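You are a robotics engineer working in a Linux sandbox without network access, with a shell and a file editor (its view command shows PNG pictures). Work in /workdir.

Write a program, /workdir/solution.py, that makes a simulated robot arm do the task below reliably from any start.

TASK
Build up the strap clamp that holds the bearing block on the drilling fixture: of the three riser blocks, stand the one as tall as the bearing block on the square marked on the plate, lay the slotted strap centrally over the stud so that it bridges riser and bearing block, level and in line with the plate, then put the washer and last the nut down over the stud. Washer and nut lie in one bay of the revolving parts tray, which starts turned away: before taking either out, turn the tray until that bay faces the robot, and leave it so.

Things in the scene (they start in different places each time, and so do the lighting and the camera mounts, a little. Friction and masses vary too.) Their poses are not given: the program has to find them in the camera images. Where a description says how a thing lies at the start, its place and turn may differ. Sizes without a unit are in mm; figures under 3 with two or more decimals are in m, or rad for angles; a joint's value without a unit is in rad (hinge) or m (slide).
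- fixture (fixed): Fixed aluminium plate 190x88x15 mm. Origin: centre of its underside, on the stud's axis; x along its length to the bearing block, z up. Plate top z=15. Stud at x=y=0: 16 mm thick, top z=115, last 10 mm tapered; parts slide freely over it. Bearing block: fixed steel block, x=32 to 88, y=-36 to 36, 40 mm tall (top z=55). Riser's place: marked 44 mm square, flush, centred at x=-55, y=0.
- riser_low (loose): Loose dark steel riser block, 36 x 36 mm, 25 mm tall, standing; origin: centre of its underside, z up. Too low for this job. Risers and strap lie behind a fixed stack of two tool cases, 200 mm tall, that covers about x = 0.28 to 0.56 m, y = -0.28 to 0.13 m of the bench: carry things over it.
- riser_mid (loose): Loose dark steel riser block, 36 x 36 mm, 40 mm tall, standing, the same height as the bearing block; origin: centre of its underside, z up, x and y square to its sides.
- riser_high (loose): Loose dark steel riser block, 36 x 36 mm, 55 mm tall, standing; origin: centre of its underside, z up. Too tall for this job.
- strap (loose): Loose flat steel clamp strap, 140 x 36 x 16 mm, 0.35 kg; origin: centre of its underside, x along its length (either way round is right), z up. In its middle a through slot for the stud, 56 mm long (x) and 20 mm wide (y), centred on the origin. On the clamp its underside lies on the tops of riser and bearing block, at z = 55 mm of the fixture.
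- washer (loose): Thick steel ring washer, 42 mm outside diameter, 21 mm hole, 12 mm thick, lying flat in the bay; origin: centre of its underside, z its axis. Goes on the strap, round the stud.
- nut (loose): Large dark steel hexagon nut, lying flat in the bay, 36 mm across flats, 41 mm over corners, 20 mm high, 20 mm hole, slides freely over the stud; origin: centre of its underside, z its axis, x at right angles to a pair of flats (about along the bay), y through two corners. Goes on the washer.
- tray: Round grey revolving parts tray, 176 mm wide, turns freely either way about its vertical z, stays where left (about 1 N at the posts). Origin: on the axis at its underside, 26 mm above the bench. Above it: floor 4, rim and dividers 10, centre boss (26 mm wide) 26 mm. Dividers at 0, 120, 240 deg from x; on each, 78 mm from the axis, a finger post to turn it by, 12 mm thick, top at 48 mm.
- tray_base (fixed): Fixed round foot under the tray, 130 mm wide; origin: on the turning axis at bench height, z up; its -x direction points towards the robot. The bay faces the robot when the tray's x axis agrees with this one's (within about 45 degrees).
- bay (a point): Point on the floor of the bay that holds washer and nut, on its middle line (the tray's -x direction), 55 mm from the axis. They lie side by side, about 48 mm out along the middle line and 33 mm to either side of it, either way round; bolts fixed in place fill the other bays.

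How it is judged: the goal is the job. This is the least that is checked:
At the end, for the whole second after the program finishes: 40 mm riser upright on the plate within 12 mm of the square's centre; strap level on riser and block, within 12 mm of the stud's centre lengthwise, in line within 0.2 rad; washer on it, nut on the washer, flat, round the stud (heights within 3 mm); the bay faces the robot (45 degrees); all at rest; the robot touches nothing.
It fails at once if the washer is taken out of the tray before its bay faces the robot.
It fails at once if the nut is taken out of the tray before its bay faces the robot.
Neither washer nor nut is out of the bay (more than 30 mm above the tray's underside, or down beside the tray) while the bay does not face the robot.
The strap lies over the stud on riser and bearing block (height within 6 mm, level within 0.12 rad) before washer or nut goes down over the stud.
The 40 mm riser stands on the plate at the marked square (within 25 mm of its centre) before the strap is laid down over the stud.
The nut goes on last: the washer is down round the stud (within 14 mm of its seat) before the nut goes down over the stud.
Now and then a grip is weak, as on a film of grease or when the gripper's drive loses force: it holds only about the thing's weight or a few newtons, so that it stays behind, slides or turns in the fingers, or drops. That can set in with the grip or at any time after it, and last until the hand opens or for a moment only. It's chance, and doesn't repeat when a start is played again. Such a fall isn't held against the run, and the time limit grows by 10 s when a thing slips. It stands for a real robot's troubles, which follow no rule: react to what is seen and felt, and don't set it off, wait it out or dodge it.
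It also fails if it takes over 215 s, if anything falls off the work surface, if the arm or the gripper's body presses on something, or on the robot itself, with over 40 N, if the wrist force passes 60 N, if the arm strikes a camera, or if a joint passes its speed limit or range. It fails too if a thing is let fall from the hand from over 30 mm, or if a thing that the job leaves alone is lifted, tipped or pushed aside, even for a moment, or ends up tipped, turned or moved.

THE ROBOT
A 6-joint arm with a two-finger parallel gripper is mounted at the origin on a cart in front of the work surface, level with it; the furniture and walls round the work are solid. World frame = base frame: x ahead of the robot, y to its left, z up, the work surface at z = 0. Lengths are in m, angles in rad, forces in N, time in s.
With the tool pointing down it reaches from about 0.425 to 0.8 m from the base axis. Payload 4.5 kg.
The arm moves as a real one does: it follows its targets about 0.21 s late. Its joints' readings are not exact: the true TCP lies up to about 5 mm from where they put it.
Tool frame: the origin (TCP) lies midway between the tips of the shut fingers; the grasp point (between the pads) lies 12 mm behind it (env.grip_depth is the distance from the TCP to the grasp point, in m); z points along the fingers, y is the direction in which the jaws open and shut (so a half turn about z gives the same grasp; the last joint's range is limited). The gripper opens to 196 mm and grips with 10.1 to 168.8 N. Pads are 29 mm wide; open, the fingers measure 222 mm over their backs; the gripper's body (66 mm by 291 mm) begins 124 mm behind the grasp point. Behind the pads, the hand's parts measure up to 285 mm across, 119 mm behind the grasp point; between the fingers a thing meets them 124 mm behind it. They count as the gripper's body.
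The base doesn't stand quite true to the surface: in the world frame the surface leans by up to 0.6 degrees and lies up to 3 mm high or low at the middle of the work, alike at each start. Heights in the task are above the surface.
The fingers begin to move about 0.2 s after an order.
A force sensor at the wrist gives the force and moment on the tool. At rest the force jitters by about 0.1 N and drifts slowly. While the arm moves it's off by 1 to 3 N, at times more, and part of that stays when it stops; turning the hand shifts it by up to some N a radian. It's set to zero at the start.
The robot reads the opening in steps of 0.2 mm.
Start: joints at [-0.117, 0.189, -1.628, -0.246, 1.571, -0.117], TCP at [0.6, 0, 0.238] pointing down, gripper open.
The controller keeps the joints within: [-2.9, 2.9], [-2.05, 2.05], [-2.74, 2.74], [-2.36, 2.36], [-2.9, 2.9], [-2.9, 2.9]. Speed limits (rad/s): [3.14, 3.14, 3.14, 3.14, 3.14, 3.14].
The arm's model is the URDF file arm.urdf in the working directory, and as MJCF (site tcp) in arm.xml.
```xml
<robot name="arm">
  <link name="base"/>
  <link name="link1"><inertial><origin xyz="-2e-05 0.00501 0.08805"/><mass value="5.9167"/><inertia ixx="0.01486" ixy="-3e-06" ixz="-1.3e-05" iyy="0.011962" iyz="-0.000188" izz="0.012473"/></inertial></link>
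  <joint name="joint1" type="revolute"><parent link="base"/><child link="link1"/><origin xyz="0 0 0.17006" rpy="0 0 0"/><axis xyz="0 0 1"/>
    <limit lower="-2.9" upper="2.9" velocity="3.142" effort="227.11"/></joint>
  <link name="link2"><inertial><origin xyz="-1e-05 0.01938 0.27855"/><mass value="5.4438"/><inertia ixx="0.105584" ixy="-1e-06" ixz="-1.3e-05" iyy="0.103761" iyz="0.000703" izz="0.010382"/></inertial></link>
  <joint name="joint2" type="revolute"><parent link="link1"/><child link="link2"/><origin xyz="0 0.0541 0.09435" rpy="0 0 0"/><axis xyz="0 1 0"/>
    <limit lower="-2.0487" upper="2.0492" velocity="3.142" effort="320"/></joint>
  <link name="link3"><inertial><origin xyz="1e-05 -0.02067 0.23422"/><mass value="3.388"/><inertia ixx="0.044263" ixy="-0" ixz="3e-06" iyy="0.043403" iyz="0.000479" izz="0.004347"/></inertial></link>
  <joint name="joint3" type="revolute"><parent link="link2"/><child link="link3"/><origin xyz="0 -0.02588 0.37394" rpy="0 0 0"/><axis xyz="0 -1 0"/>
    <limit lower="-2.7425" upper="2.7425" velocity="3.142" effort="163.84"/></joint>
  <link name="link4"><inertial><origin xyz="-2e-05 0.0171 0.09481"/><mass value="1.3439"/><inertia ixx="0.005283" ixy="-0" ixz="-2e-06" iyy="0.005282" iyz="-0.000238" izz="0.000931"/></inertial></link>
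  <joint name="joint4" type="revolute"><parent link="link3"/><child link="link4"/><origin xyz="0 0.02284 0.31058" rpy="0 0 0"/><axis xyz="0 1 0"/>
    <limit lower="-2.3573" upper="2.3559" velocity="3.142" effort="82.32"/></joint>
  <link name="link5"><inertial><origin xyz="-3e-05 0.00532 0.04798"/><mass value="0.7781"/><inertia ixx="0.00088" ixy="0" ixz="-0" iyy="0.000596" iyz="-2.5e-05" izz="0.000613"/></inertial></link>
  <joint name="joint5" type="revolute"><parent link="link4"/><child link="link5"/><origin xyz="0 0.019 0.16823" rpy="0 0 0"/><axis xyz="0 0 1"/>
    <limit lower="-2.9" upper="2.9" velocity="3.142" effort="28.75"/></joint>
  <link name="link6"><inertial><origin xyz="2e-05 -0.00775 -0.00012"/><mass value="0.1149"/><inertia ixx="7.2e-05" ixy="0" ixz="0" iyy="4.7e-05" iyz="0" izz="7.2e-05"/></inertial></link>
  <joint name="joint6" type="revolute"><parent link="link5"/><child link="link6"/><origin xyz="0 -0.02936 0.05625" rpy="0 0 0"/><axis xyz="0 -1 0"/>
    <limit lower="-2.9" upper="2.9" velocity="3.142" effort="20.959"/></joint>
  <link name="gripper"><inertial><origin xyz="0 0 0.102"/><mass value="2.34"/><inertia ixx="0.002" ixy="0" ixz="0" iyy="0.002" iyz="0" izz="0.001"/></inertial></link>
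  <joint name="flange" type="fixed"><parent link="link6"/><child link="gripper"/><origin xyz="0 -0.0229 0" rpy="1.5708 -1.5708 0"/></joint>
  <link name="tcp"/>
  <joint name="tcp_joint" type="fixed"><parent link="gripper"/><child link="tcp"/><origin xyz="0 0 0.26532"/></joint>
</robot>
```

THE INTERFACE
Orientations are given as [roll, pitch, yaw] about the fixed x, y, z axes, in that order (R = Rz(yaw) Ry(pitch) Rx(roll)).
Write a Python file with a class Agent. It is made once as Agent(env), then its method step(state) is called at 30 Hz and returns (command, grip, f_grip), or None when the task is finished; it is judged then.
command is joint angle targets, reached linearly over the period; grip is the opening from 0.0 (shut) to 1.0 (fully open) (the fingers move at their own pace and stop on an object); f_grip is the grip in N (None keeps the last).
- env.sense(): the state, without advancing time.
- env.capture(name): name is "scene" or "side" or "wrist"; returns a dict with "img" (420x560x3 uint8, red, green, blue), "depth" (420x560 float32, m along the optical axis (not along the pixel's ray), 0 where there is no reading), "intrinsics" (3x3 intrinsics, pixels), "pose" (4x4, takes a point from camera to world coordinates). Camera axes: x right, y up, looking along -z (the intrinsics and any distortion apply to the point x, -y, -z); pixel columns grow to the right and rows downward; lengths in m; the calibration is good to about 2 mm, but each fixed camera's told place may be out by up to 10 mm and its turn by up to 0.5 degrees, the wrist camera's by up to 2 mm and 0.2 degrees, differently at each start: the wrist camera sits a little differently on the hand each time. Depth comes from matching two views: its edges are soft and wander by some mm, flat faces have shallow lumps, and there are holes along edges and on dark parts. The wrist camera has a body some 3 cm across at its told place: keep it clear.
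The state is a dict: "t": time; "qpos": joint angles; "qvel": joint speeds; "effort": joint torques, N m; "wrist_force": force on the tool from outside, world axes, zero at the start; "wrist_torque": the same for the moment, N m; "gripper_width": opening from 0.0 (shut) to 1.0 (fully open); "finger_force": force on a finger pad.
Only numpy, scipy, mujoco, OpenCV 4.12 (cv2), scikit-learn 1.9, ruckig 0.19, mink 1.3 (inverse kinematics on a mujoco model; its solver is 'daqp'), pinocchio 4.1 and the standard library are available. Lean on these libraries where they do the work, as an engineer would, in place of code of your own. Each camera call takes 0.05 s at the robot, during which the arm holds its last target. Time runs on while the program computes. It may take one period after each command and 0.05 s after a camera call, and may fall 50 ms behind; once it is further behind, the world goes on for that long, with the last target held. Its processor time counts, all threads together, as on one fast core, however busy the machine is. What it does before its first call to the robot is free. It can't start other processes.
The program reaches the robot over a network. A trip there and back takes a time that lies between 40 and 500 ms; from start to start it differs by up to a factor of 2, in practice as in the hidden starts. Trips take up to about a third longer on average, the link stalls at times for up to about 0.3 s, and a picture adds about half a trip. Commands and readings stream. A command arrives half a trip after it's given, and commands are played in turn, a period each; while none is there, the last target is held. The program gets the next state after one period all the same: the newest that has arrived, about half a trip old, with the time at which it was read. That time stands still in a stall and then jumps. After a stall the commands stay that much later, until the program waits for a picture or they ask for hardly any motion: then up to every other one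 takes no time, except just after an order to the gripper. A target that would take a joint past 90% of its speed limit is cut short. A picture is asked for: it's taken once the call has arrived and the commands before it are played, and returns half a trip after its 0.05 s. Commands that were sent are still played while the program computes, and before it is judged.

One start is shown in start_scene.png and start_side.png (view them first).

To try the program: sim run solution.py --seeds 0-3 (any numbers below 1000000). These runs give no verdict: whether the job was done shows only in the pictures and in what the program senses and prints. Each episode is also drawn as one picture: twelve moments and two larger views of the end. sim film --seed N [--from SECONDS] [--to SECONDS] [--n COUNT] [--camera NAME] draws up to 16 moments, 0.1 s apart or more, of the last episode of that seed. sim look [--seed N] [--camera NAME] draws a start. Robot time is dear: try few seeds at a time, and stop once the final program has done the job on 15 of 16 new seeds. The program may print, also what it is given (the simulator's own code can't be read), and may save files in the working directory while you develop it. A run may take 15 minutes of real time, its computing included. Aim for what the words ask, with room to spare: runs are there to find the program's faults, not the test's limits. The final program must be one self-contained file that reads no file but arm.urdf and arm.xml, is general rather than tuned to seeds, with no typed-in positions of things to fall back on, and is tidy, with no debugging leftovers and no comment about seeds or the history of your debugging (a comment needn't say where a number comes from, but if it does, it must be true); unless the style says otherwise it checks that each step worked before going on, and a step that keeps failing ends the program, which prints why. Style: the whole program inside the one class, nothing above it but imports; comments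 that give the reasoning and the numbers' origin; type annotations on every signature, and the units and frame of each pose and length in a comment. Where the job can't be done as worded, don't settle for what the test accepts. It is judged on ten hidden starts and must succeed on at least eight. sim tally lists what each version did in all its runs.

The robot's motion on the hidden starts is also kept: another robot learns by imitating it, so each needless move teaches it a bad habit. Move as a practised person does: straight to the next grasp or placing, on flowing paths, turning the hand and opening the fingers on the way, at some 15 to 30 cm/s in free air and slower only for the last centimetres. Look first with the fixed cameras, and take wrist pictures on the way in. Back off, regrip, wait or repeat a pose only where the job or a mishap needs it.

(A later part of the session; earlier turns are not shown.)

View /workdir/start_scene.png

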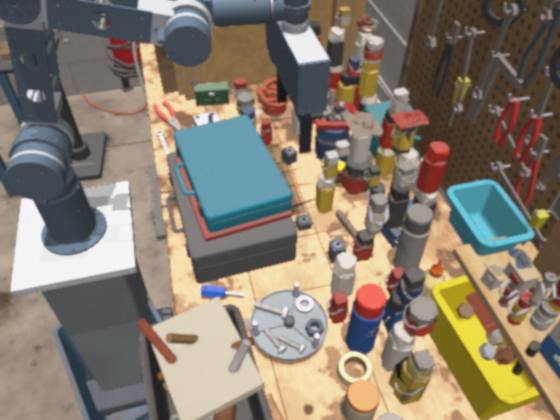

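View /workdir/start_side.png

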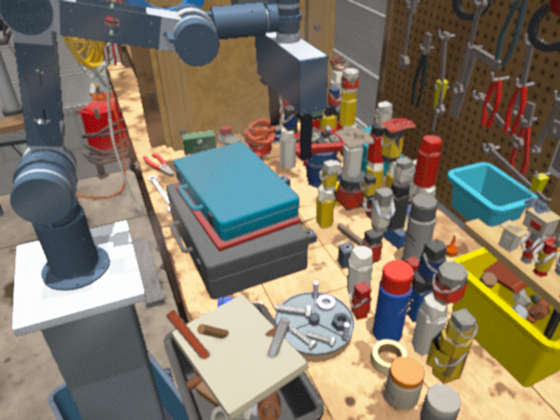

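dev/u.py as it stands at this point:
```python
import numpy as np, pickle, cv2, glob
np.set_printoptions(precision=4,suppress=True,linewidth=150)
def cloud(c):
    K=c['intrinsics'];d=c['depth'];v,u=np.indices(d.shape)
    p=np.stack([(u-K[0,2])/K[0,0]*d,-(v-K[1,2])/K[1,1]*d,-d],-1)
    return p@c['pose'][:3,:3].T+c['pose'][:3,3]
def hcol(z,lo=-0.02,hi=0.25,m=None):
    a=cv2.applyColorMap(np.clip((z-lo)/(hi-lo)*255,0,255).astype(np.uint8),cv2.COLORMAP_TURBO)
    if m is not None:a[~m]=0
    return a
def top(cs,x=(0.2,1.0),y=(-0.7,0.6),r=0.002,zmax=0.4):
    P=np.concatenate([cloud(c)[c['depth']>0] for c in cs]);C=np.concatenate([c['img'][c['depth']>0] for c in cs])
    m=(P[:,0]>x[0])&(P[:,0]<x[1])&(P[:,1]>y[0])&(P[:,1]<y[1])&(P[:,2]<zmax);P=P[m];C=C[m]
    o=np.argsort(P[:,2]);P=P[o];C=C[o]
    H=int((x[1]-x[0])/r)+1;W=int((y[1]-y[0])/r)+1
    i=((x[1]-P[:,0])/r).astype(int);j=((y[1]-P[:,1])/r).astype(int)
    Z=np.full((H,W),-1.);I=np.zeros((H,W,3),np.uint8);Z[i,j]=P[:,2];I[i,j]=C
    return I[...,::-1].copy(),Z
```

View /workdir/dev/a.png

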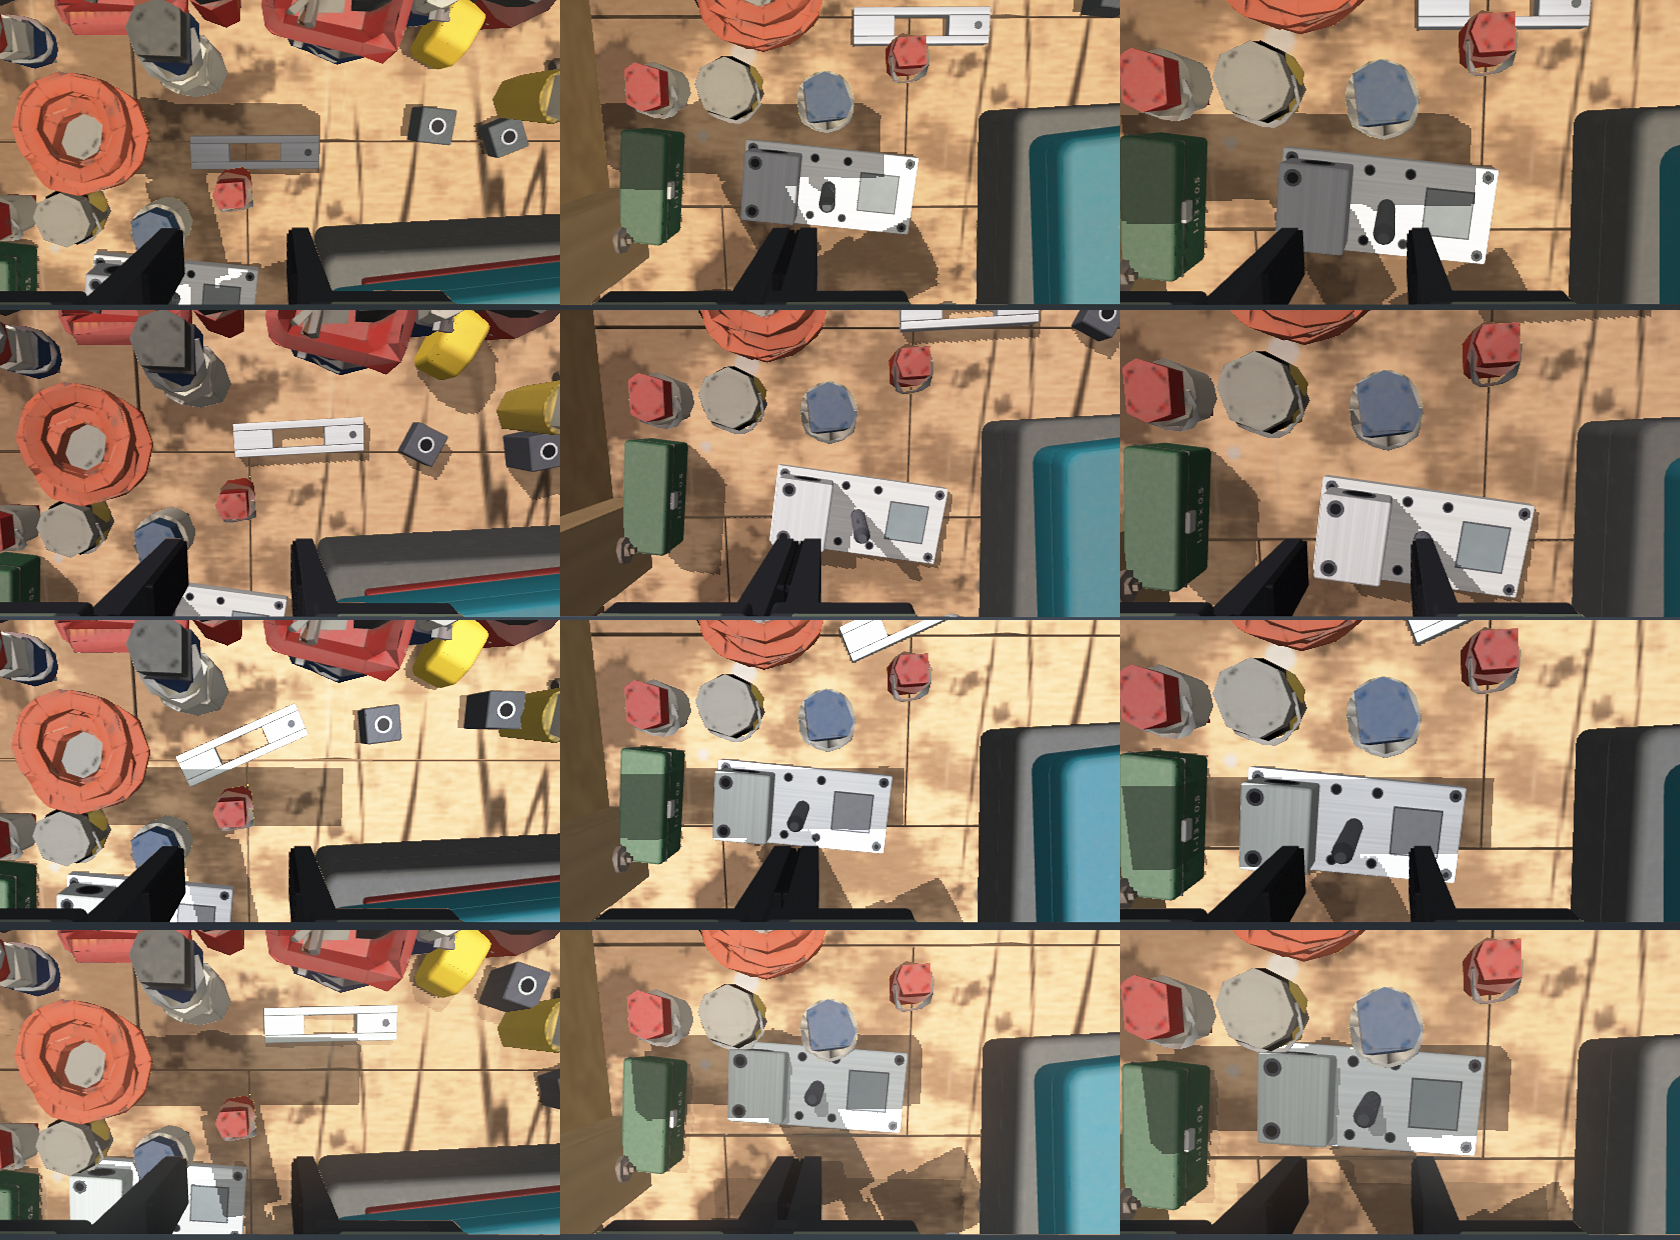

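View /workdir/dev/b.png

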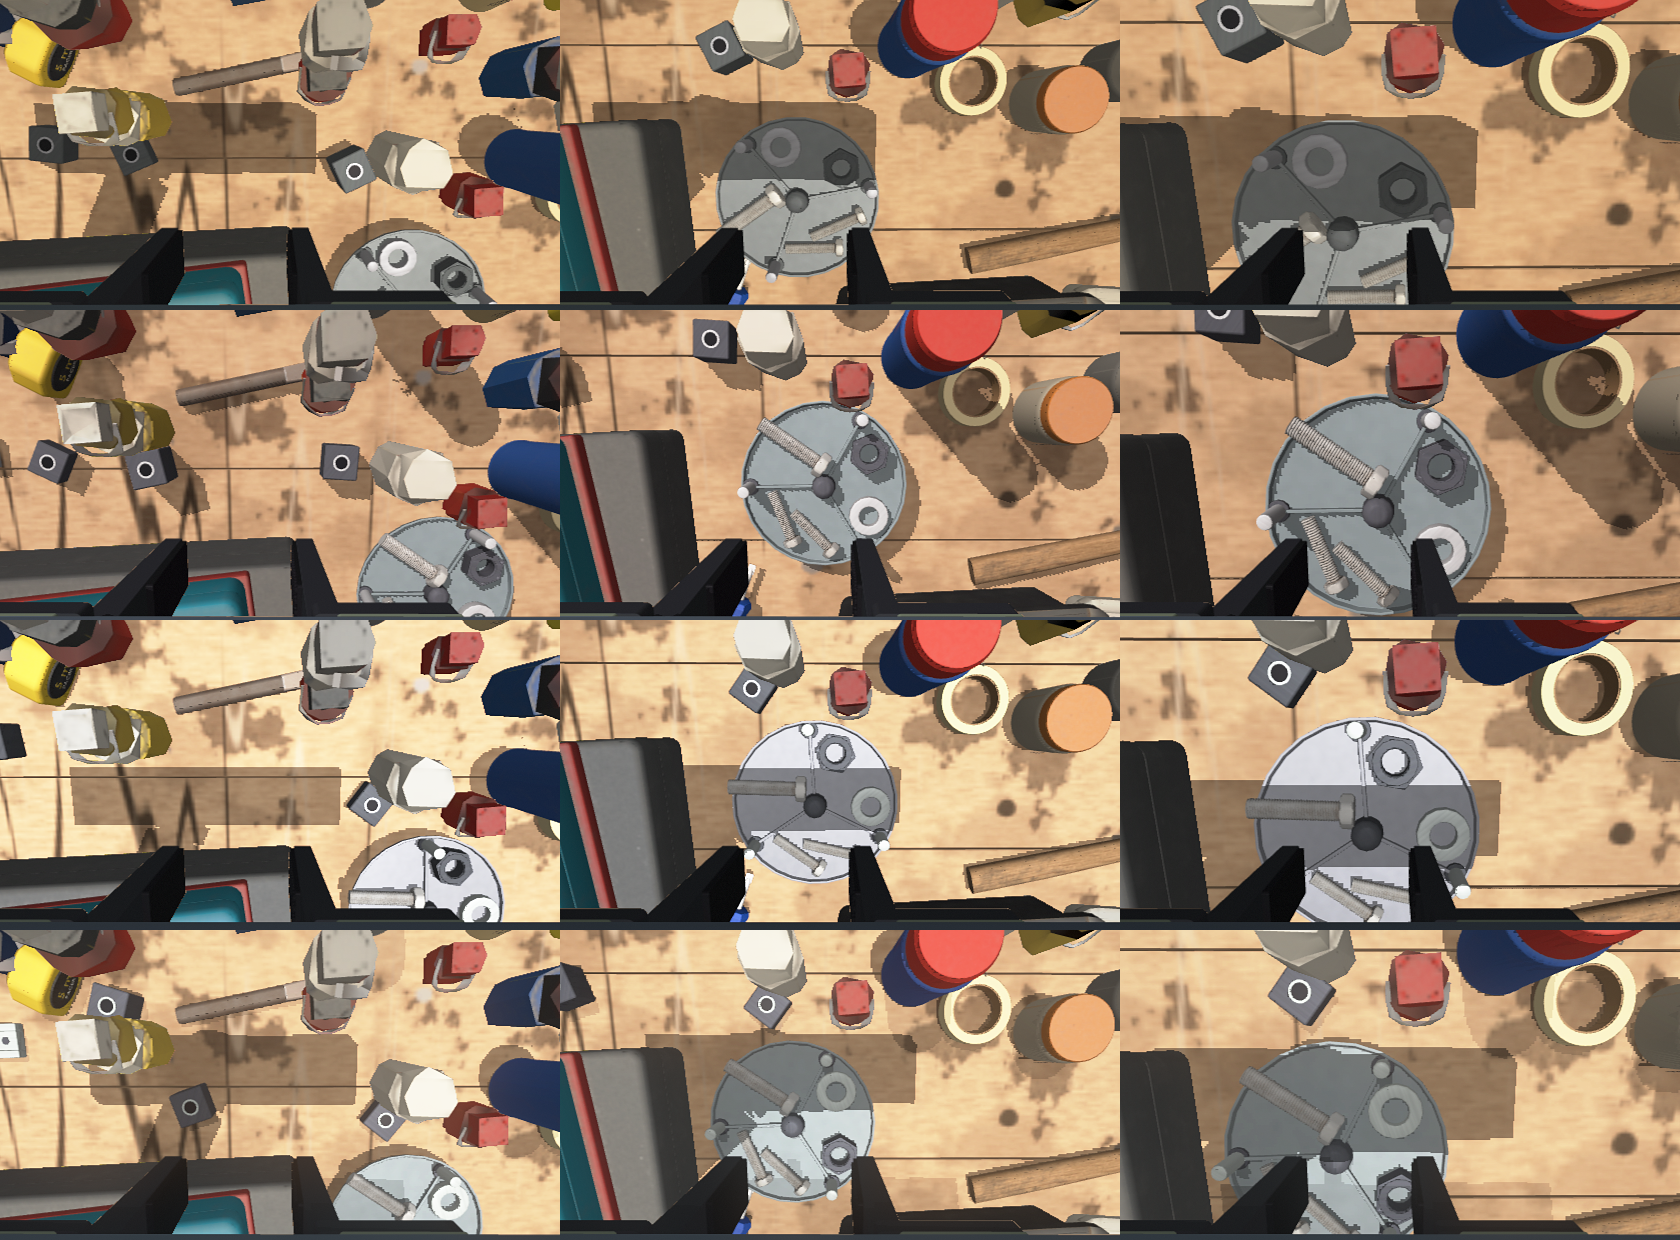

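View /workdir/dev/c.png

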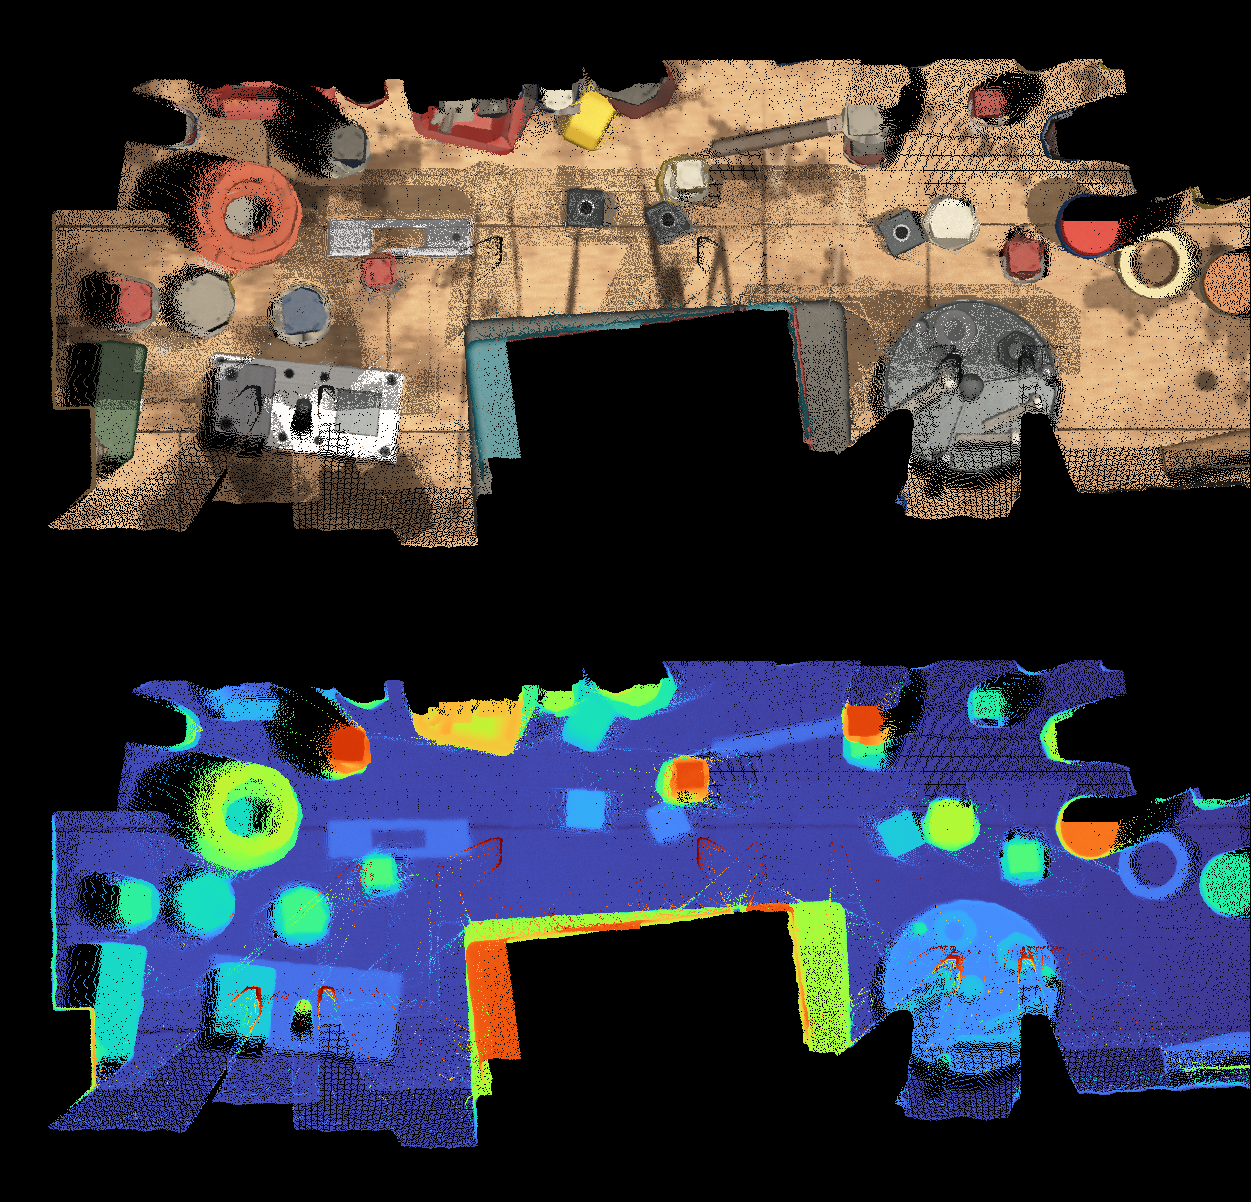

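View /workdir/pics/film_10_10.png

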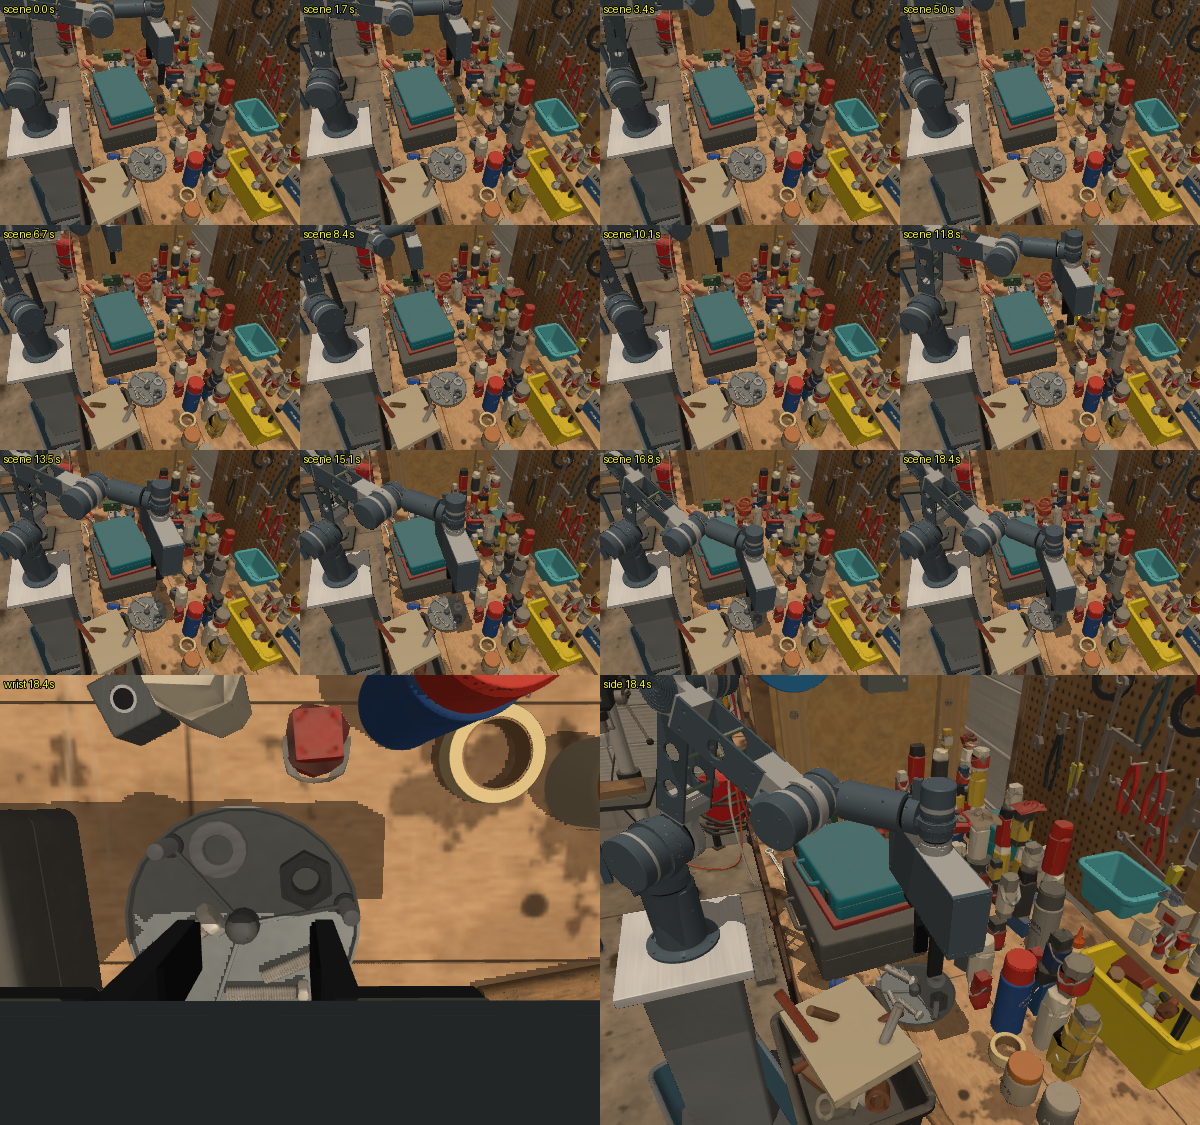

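```bash
cd /workdir/dev; cat > v3.py <<'E'
from u import *
import mujoco
m=mujoco.MjModel.from_xml_path('../arm.xml');dd=mujoco.MjData(m)
def fk(q):
    dd.qpos[:]=q;mujoco.mj_kinematics(m,dd);T=np.eye(4);T[:3,3]=dd.site_xpos[0];T[:3,:3]=dd.site_xmat[0].reshape(3,3);return T
D=[pickle.load(open(f,'rb')) for f in sorted(glob.glob('../data/s_*'))]
W=[[c for c in d[0] if c['name']=='wrist'] for d in D]
for w in W:
  print(w[0]['intrinsics'].ravel())
  for c in w:
    T=fk(c['st']['qpos']);X=np.linalg.inv(T)@c['pose'];P=cloud(c);ok=(c['depth']>0)&(abs(P[...,2])<0.012)
    Q=P[ok]
    A=np.c_[Q[:,:2]-[.55,0],np.ones(len(Q))];k=np.ones(len(Q),bool)
    for it in range(5):
        s=np.linalg.lstsq(A[k],Q[k,2],rcond=None)[0];r=Q[:,2]-A@s;k=abs(r)<0.002
    print('t %.2f'%c['st']['t'],X[:3,3]*1e3,'err',(T[:3,3]-fk(c['q'])[:3,3])*1e3,'plane',s*1e3,'sd %.2f'%(r[k].std()*1e3),c['st']['wrist_force'],'%.3f'%c['st']['gripper_width'])
print(X)
def crop(c,b,lo,hi,f=4):
    u0,u1,v0,v1=b;im=cv2.resize(c['img'][v0:v1,u0:u1,::-1],None,fx=f,fy=f,interpolation=0)
    z=cv2.resize(hcol(cloud(c)[...,2],lo,hi,c['depth']>0)[v0:v1,u0:u1],None,fx=f,fy=f,interpolation=0)
    e=cv2.Canny(cv2.resize(c['img'][v0:v1,u0:u1],None,fx=f,fy=f,interpolation=cv2.INTER_CUBIC),30,60)>0
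    z[e]=z[e]//2
    return np.hstack([im,z])
cv2.imwrite('a.png',np.vstack([crop(W[2][4],(110,360,130,270),0,0.12,3),crop(W[2][7],(120,370,80,290),0.02,0.08,3),crop(W[1][2],(220,470,80,200),-.005,0.05,3)]))
# hand in tool frame
import itertools
im=np.zeros((700,1500,3),np.uint8)
for c,col in ((W[0][0],(0,0,255)),(W[0][4],(0,255,0)),(W[0][3],(255,200,0))):
    T=fk(c['st']['qpos']);P=cloud(c)[(c['depth']>0)&(c['depth']<.262)];L=(P-T[:3,3])@T[:3,:3]*1e3
    for a,o in ((1,450),(0,1200)):
        u=(L[:,a]*3+o).astype(int);v=(L[:,2]*3+650).astype(int);k=(u>=0)&(u<1500)&(v>=0)&(v<700);im[v[k],u[k]]=col
for v in range(650,0,-60):cv2.line(im,(0,v),(1500,v),(70,70,70))
for u in range(30,1500,30):cv2.line(im,(u,0),(u,700),(70,70,70))
cv2.imwrite('b.png',im)
log=D[0][1]
for st,r in log[:75:3]:
    print('%.3f'%st['t'],fk(st['qpos'])[:3,3],fk(r[0])[:3,3],'%.3f'%st['gripper_width'],st['wrist_force'])
E
python v3.py
```

View /workdir/dev/a.png

View /workdir/dev/b.png

```text
[448.9297   0.     276.9084   0.     448.9297 208.5807   0.       0.       1.    ]
t 0.84 [  78.151    23.4856 -245.4718] err [ 0.0032 -0.0007  0.0022] plane [-3.9931  6.7073 -0.9663] sd 0.86 [ 0.0874  0.0507 -0.0735] 1.000
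t 2.78 [  78.6269   28.6962 -245.1251] err [ 0.2789 -2.6477 -0.1948] plane [-4.4772  5.4964 -1.3096] sd 0.89 [-0.3413  0.3316 -0.1864] 0.300
t 3.70 [  78.1552   23.496  -245.4647] err [ 0.0032 -0.0108 -0.0003] plane [-4.4012  5.4646 -1.3086] sd 0.90 [-0.0579 -0.0852  0.2575] 0.300
t 5.83 [  78.2236   23.554  -245.4461] err [-0.0019  0.0567 -0.0057] plane [-4.427   3.4545 -1.748 ] sd 0.89 [-0.3501 -0.0444 -0.0129] 0.002
t 8.35 [  78.1565   23.4798 -245.5813] err [0.0315 0.0138 0.0839] plane [-5.0155  3.1208 -1.7072] sd 0.81 [-0.1943 -0.1102  0.3412] 0.300
t 12.28 [  78.1428   23.4076 -245.4796] err [-0.03    0.0007  0.0158] plane [-2.3347  8.8005  0.0834] sd 0.88 [ 0.0351 -0.066  -0.11  ] 0.300
t 14.49 [  78.2173   23.3861 -245.4857] err [0.0725 0.0939 0.0016] plane [-4.1629 11.3905  1.6606] sd 0.91 [-0.2012  0.1364 -0.1875] 0.300
t 16.42 [  78.1651   23.4924 -245.6033] err [ 0.0351 -0.0271  0.1111] plane [-3.6994 11.7218  1.5857] sd 0.80 [-0.1005 -0.2345 -0.1458] 0.300
[448.9297   0.     276.9084   0.     448.9297 208.5807   0.       0.       1.    ]
t 0.78 [  78.157    23.4874 -245.4701] err [-0.0081 -0.0053 -0.005 ] plane [-4.4281  2.3089 -3.2802] sd 0.86 [ 0.0924 -0.0279  0.027 ] 1.000
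t 2.56 [  78.5956   28.3371 -245.1373] err [ 0.3182 -3.0096 -0.2146] plane [-4.1301  0.8851 -2.8974] sd 0.89 [0.0152 0.0981 0.3427] 0.300
t 3.45 [  78.1585   23.5032 -245.4613] err [ 0.0002 -0.0056 -0.0002] plane [-4.1138  1.0012 -2.9201] sd 0.89 [-0.0198 -0.2623  0.2301] 0.300
t 5.54 [  78.2191   23.5439 -245.4562] err [-0.0096  0.0549 -0.0157] plane [-4.7341 -1.2267 -2.8042] sd 0.89 [-0.1446 -0.1621  0.1292] 0.002
t 8.02 [  78.1556   23.484  -245.5729] err [0.0339 0.0195 0.0892] plane [-5.4298 -1.2729 -2.3406] sd 0.81 [ 0.0093 -0.2833  0.0953] 0.300
t 11.92 [  78.1405   23.4113 -245.4831] err [-0.0278  0.006   0.0093] plane [-2.5479  4.2057 -3.2865] sd 0.88 [ 0.1147 -0.1428  0.0996] 0.300
t 14.10 [  78.2213   23.3844 -245.473 ] err [0.0762 0.0951 0.01  ] plane [-4.6977  6.871  -2.5293] sd 0.91 [-0.0921 -0.0983 -0.0022] 0.300
t 15.99 [  78.1639   23.4901 -245.5855] err [ 0.0399 -0.0304  0.1171] plane [-4.5624  7.2655 -1.9286] sd 0.81 [ 0.1955 -0.2884  0.3077] 0.300
[448.9297   0.     276.9084   0.     448.9297 208.5807   0.       0.       1.    ]
t 0.64 [  78.155    23.4856 -245.4635] err [ 0.0027 -0.0065  0.005 ] plane [-4.5607  6.6881  0.6982] sd 0.86 [-0.0298 -0.0281  0.0526] 1.000
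t 2.40 [  78.5802   28.1433 -245.1645] err [ 0.3332 -3.2035 -0.2372] plane [-4.315   5.4619  0.2687] sd 0.89 [-0.334   0.4715 -0.153 ] 0.300
t 3.25 [  78.1559   23.5067 -245.4703] err [ 0.0023 -0.0081 -0.0057] plane [-4.3392  5.5122  0.2523] sd 0.90 [-0.2479  0.0872 -0.0619] 0.300
t 5.30 [  78.2154   23.5406 -245.4545] err [-0.0029  0.0542 -0.0107] plane [-5.4989  3.3772 -0.1329] sd 0.89 [-0.4788  0.0186  0.1309] 0.002
t 7.62 [  78.1613   23.4865 -245.5694] err [0.0298 0.0211 0.0939] plane [-5.5769  3.2761 -0.0378] sd 0.81 [-0.4107 -0.0095  0.3956] 0.300
t 11.48 [  78.1438   23.4063 -245.4888] err [-0.0405 -0.0182  0.0086] plane [-2.4893  8.8013  1.7025] sd 0.88 [-0.5773 -0.0863  0.0546] 0.300
t 13.64 [  78.2069   23.3998 -245.4811] err [0.077  0.0906 0.004 ] plane [-5.1548 11.4926  3.3272] sd 0.91 [-0.5436  0.2216  0.2407] 0.300
t 15.48 [  78.1608   23.4893 -245.5839] err [ 0.0463 -0.0284  0.122 ] plane [-4.1598 11.7263  3.381 ] sd 0.81 [-0.3919  0.1422  0.0004] 0.300
[448.9297   0.     276.9084   0.     448.9297 208.5807   0.       0.       1.    ]
t 0.63 [  78.1561   23.4862 -245.4683] err [-0.0034 -0.0026 -0.0052] plane [-2.0699  3.6314  1.846 ] sd 0.86 [ 0.0009 -0.0043  0.0358] 1.000
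t 2.38 [  78.5821   28.1382 -245.1599] err [ 0.3315 -3.2083 -0.2325] plane [-2.2685  2.5597  2.1283] sd 0.89 [ 0.1574  0.3436 -0.1456] 0.300
t 3.21 [  78.1552   23.4992 -245.453 ] err [ 0.0124 -0.0191  0.0072] plane [-2.1879  2.5327  2.149 ] sd 0.90 [0.5614 0.3161 0.3979] 0.300
t 5.24 [  78.2147   23.5438 -245.4592] err [-0.0024  0.0541 -0.0167] plane [-2.9942  0.1393  2.3707] sd 0.89 [0.4056 0.2282 0.0203] 0.002
t 7.54 [  78.1539   23.4854 -245.559 ] err [0.0421 0.0217 0.1031] plane [-3.0497 -0.236   2.2081] sd 0.81 [0.6226 0.1685 0.293 ] 0.300
t 11.39 [  78.1412   23.4264 -245.4642] err [-0.022   0.0163  0.0273] plane [-0.2977  5.7104  2.3585] sd 0.88 [ 0.4374  0.4796 -0.0756] 0.300
t 13.53 [  78.2111   23.396  -245.4709] err [0.0888 0.103  0.0131] plane [-2.3908  8.2691  3.5448] sd 0.91 [0.4824 0.0492 0.163 ] 0.300
t 15.38 [  78.1678   23.4867 -245.5934] err [ 0.0404 -0.0307  0.1226] plane [-1.6056  8.3779  3.0921] sd 0.80 [0.4125 0.506  0.0908] 0.300
[[-0.0002  0.9764  0.216   0.0782]
 [ 1.      0.0001  0.0002  0.0235]
 [ 0.0001  0.216  -0.9764 -0.2456]
 [ 0.      0.      0.      1.    ]]
0.000 [0.5996 0.0001 0.2377] [0.5996 0.0001 0.2377] 1.000 [0. 0. 0.]
0.908 [0.5996 0.0001 0.2377] [0.5994 0.0013 0.2378] 1.000 [ 0.096  -0.0553  0.0018]
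0.908 [0.5996 0.0001 0.2377] [0.599  0.006  0.2384] 1.000 [ 0.096  -0.0553  0.0018]
1.142 [0.5996 0.0001 0.2377] [0.5981 0.0154 0.2394] 1.000 [0.0888 0.0041 0.0183]
1.242 [0.5996 0.0001 0.2377] [0.5967 0.0298 0.241 ] 1.000 [ 0.0309 -0.0792  0.0001]
1.342 [0.5996 0.0001 0.2377] [0.5948 0.0488 0.2431] 1.000 [ 0.0835 -0.3672  0.1038]
1.433 [0.5995 0.0015 0.2377] [0.5926 0.0714 0.2457] 0.938 [-0.388  -1.0254  0.5313]
1.542 [0.599  0.0062 0.2378] [0.5902 0.0959 0.2484] 0.822 [ 0.0178 -1.0374 -0.9142]
1.642 [0.5981 0.0147 0.2387] [0.5878 0.1207 0.2512] 0.710 [-0.0497 -1.2979 -0.2536]
1.742 [0.5966 0.0277 0.2399] [0.5855 0.1441 0.2538] 0.597 [-0.7451 -0.9992 -0.0352]
1.842 [0.5952 0.0449 0.2421] [0.5835 0.1644 0.256 ] 0.484 [-0.0909 -0.9507 -0.2577]
1.942 [0.5935 0.0654 0.2446] [0.5819 0.1805 0.2578] 0.371 [ 0.0775 -0.3611 -0.415 ]
2.042 [0.5913 0.0882 0.2475] [0.5808 0.1915 0.2591] 0.309 [-0.1939  0.4892 -0.9312]
2.142 [0.5892 0.1117 0.251 ] [0.5802 0.1977 0.2597] 0.302 [0.9335 0.195  0.4308]
2.233 [0.5871 0.1326 0.2535] [0.58   0.1998 0.26  ] 0.301 [ 0.1577  0.5138 -0.0277]
2.333 [0.585  0.1533 0.2558] [0.58 0.2  0.26] 0.300 [0.2276 0.4192 0.168 ]
2.875 [0.5801 0.1987 0.2599] [0.58 0.2  0.26] 0.300 [-0.0212  0.1134  0.1751]
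2.983 [0.5801 0.1993 0.26  ] [0.58 0.2  0.26] 0.300 [-0.0195  0.1759  0.1408]
3.083 [0.5801 0.1996 0.26  ] [0.58 0.2  0.26] 0.300 [-0.0279 -0.0253 -0.0232]
3.183 [0.58   0.1998 0.26  ] [0.58 0.2  0.26] 0.300 [-0.1324 -0.0673  0.0229]
3.283 [0.58   0.1998 0.26  ] [0.58 0.2  0.26] 0.300 [-0.0754 -0.0565  0.1514]
3.383 [0.58   0.1999 0.26  ] [0.58 0.2  0.26] 0.300 [0.0012 0.0743 0.2605]
3.792 [0.58 0.2  0.26] [0.5785 0.2013 0.26  ] 0.300 [0.024  0.0134 0.1971]
3.900 [0.58 0.2  0.26] [0.573  0.2059 0.26  ] 0.300 [ 0.0259 -0.0768  0.1162]
4.000 [0.58 0.2  0.26] [0.5625 0.2148 0.26  ] 0.300 [ 0.1287 -0.0521  0.0903]
```

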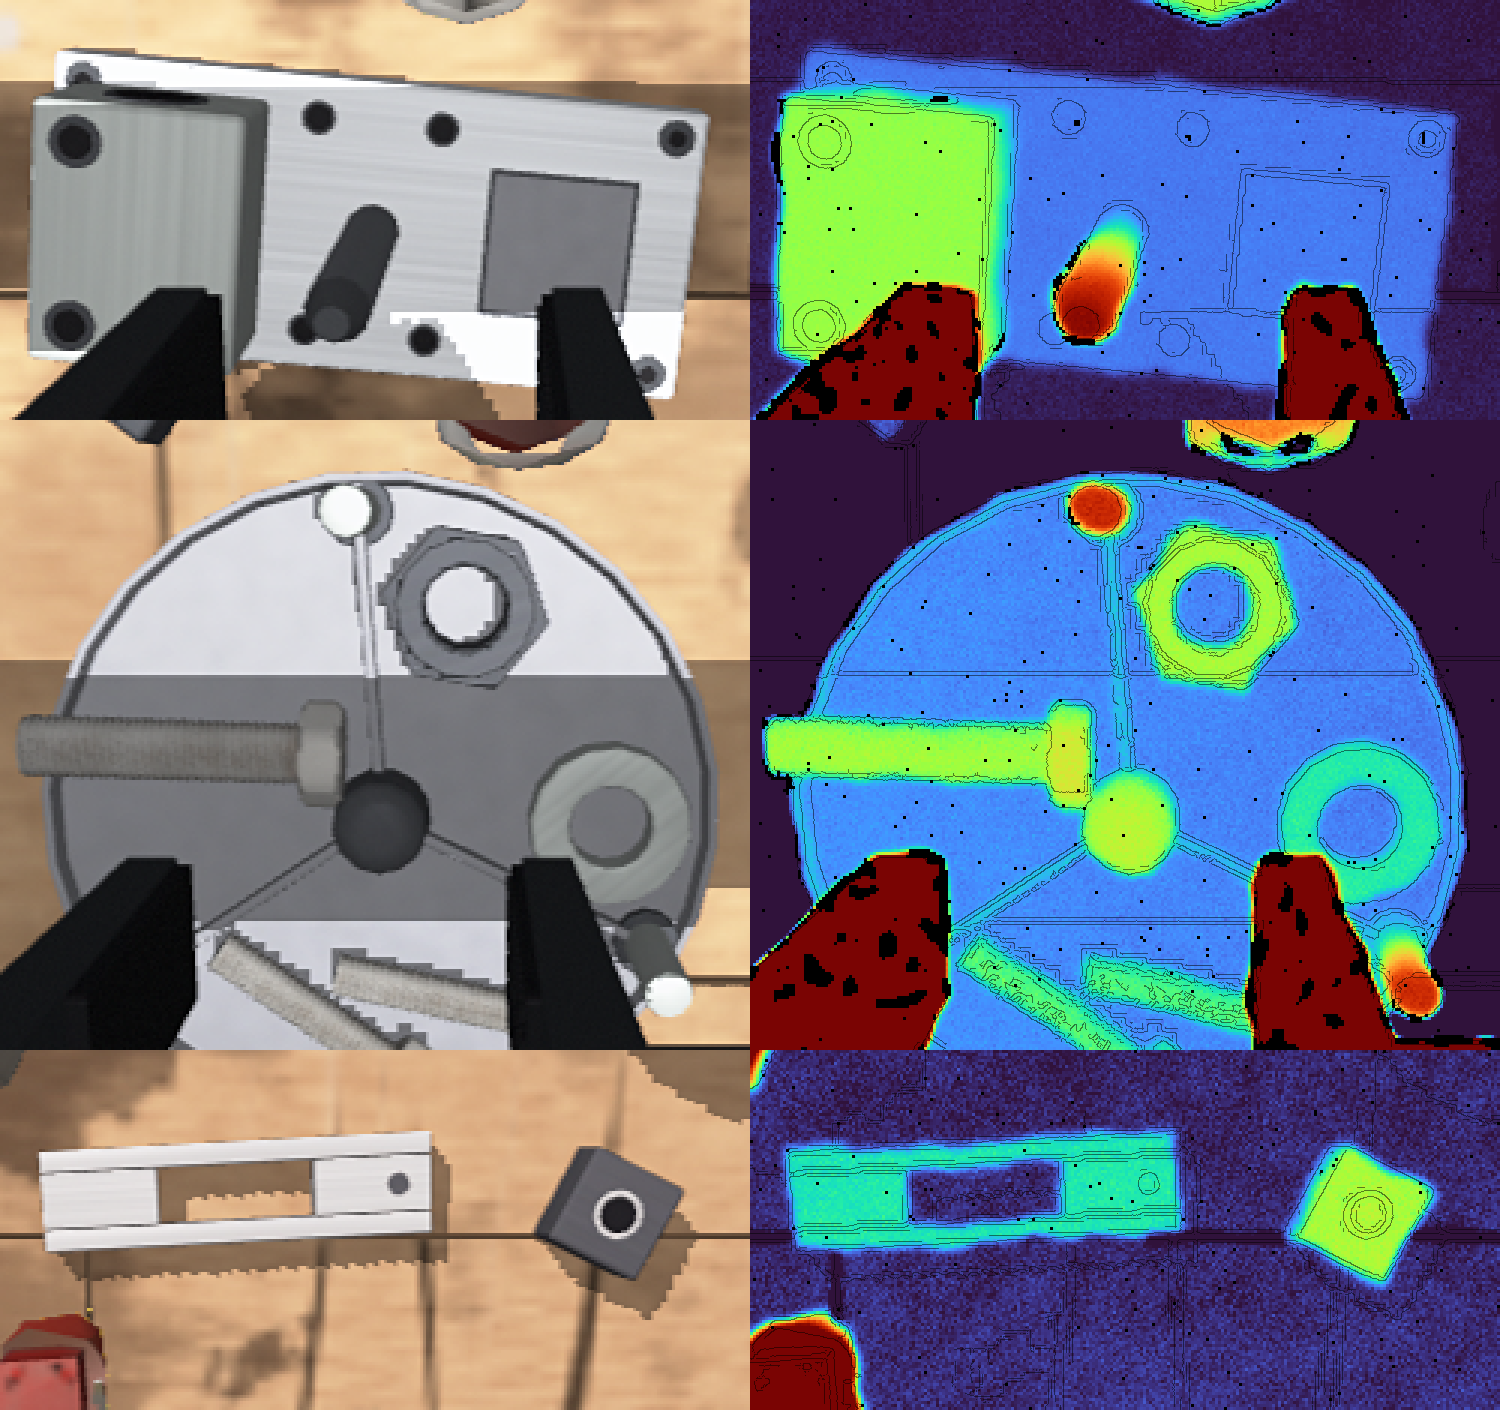

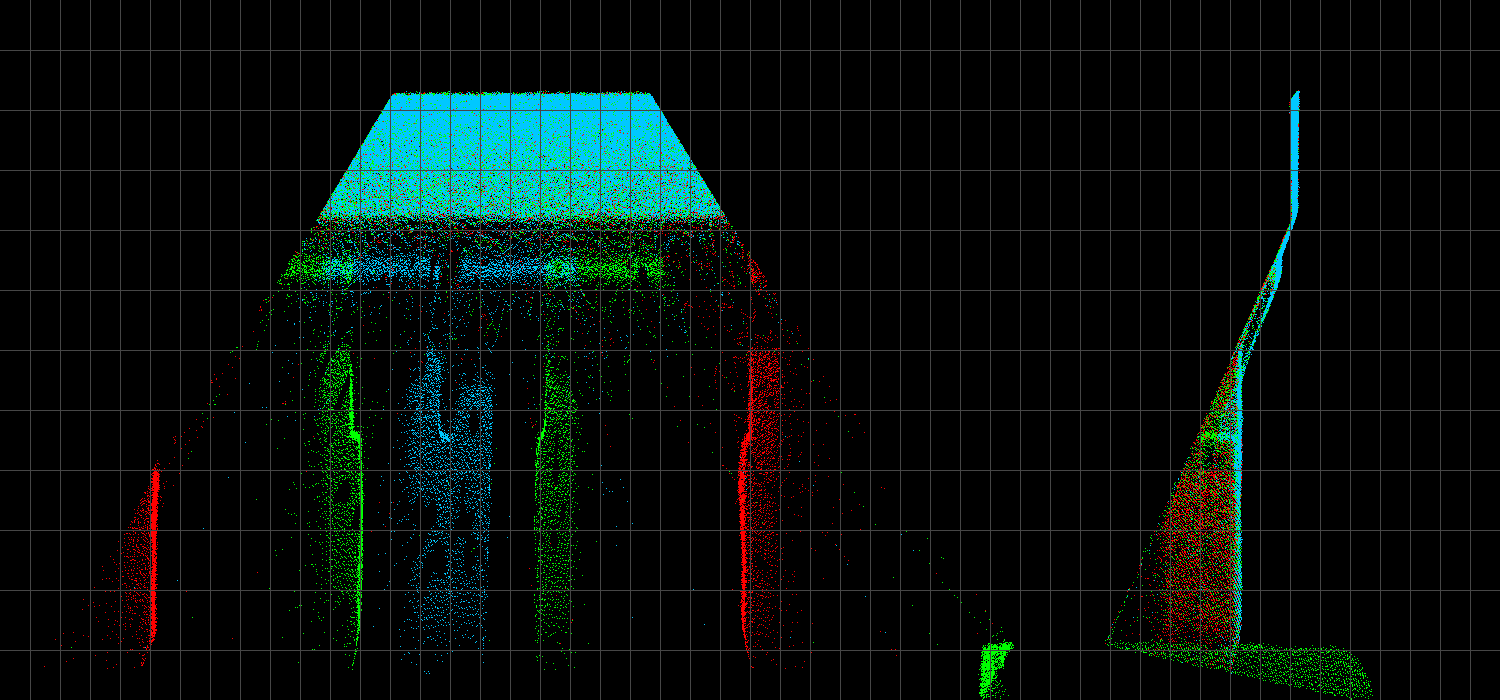

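```bash
cd /workdir/dev; cat >> u.py <<'E'
import mujoco
_m=mujoco.MjModel.from_xml_path('/workdir/arm.xml');_d=mujoco.MjData(_m)
def fk(q):
    _d.qpos[:]=q;mujoco.mj_kinematics(_m,_d);T=np.eye(4);T[:3,3]=_d.site_xpos[0];T[:3,:3]=_d.site_xmat[0].reshape(3,3);return T
def starts():
    G=[pickle.load(open(f,'rb')) for f in sorted(glob.glob('/workdir/data/g*'))]
    for f in sorted(glob.glob('/workdir/data/s_*')):
        c=pickle.load(open(f,'rb'))[0];G.append(dict(scene=c[0],side=c[1],wrist=c[2],st=c[2]['st'],all=c))
    return G
E
cat > v4.py <<'E'
from u import *
G=starts()
for g in G:
    c=g['wrist'];T=fk(g['st']['qpos']);P=cloud(c)[(c['depth']>0)&(c['depth']<.262)];L=(P-T[:3,3])@T[:3,:3]*1e3
    x,y,z=L.T
    b=(z<-145)&(z>-185)
    s=np.linalg.lstsq(np.c_[np.ones(b.sum()),y[b],z[b]+165],x[b],rcond=None)[0]
    f=(z>-60)&(z<-10)&(x<11)&(x>-8)
    yl=np.median(y[f&(abs(y+98)<4)]);yr=np.median(y[f&(abs(y-98)<4)])
    xs=np.median(x[(z>-60)&(z<-10)&(y>101)&(y<108)])
    e=(abs(y-yr-1.5)<.6)&(x<10)&(abs(z+71)<8)
    print('body',s,'y %.2f %.2f'%(yl+98,yr-98),'x %.2f'%xs,'ledge %.2f'%np.median(z[e]),e.sum())
g=G[6]
def clean(c,t):
    d=c['depth'];k=np.ones((3,3),np.uint8);c=dict(c);c['depth']=np.where((cv2.dilate(d,k)-cv2.erode(d,k))<t*d,d,0);return c
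ims=[]
for cs in ([clean(g['scene'],.02)],[clean(g['side'],.02)],[clean(c,.04) for c in g['all'] if c['name']=='wrist']):
    I,Z=top(cs,zmax=0.3,r=0.004,x=(0.25,0.85),y=(-.65,.6));a=cv2.resize(hcol(Z,hi=0.25,m=Z>-1),None,fx=4,fy=4,interpolation=0)
    a[::100]=255;a[:,::100]=255;ims.append(a)
cv2.imwrite('a.png',np.vstack(ims))
E
python v4.py
```

View /workdir/dev/a.png

```text
body [32.8916 -0.0002 -0.0016] y 1.10 0.42 x 14.33 ledge -73.25 78
body [31.0931 -0.0016  0.0002] y 0.97 1.48 x 12.48 ledge -71.87 104
body [31.6702  0.0016 -0.0008] y -1.08 -0.44 x 12.89 ledge -72.12 108
body [31.2838  0.0008  0.0002] y 0.62 1.96 x 12.65 ledge -71.65 83
body [33.8867 -0.002  -0.0001] y 0.98 1.63 x 15.00 ledge -70.94 30
body [32.8552  0.0021  0.0007] y 0.26 0.93 x 14.52 ledge -69.50 70
body [31.4957  0.0009  0.001 ] y -0.53 -0.32 x 13.14 ledge -70.77 101
body [30.8526 -0.0004 -0.0012] y 1.09 1.98 x 12.06 ledge -71.09 103
body [33.1675 -0.0014 -0.0014] y 0.54 0.56 x 14.64 ledge -71.73 119
body [32.5266 -0.0004  0.0032] y 2.35 1.92 x 14.15 ledge -73.93 102
```

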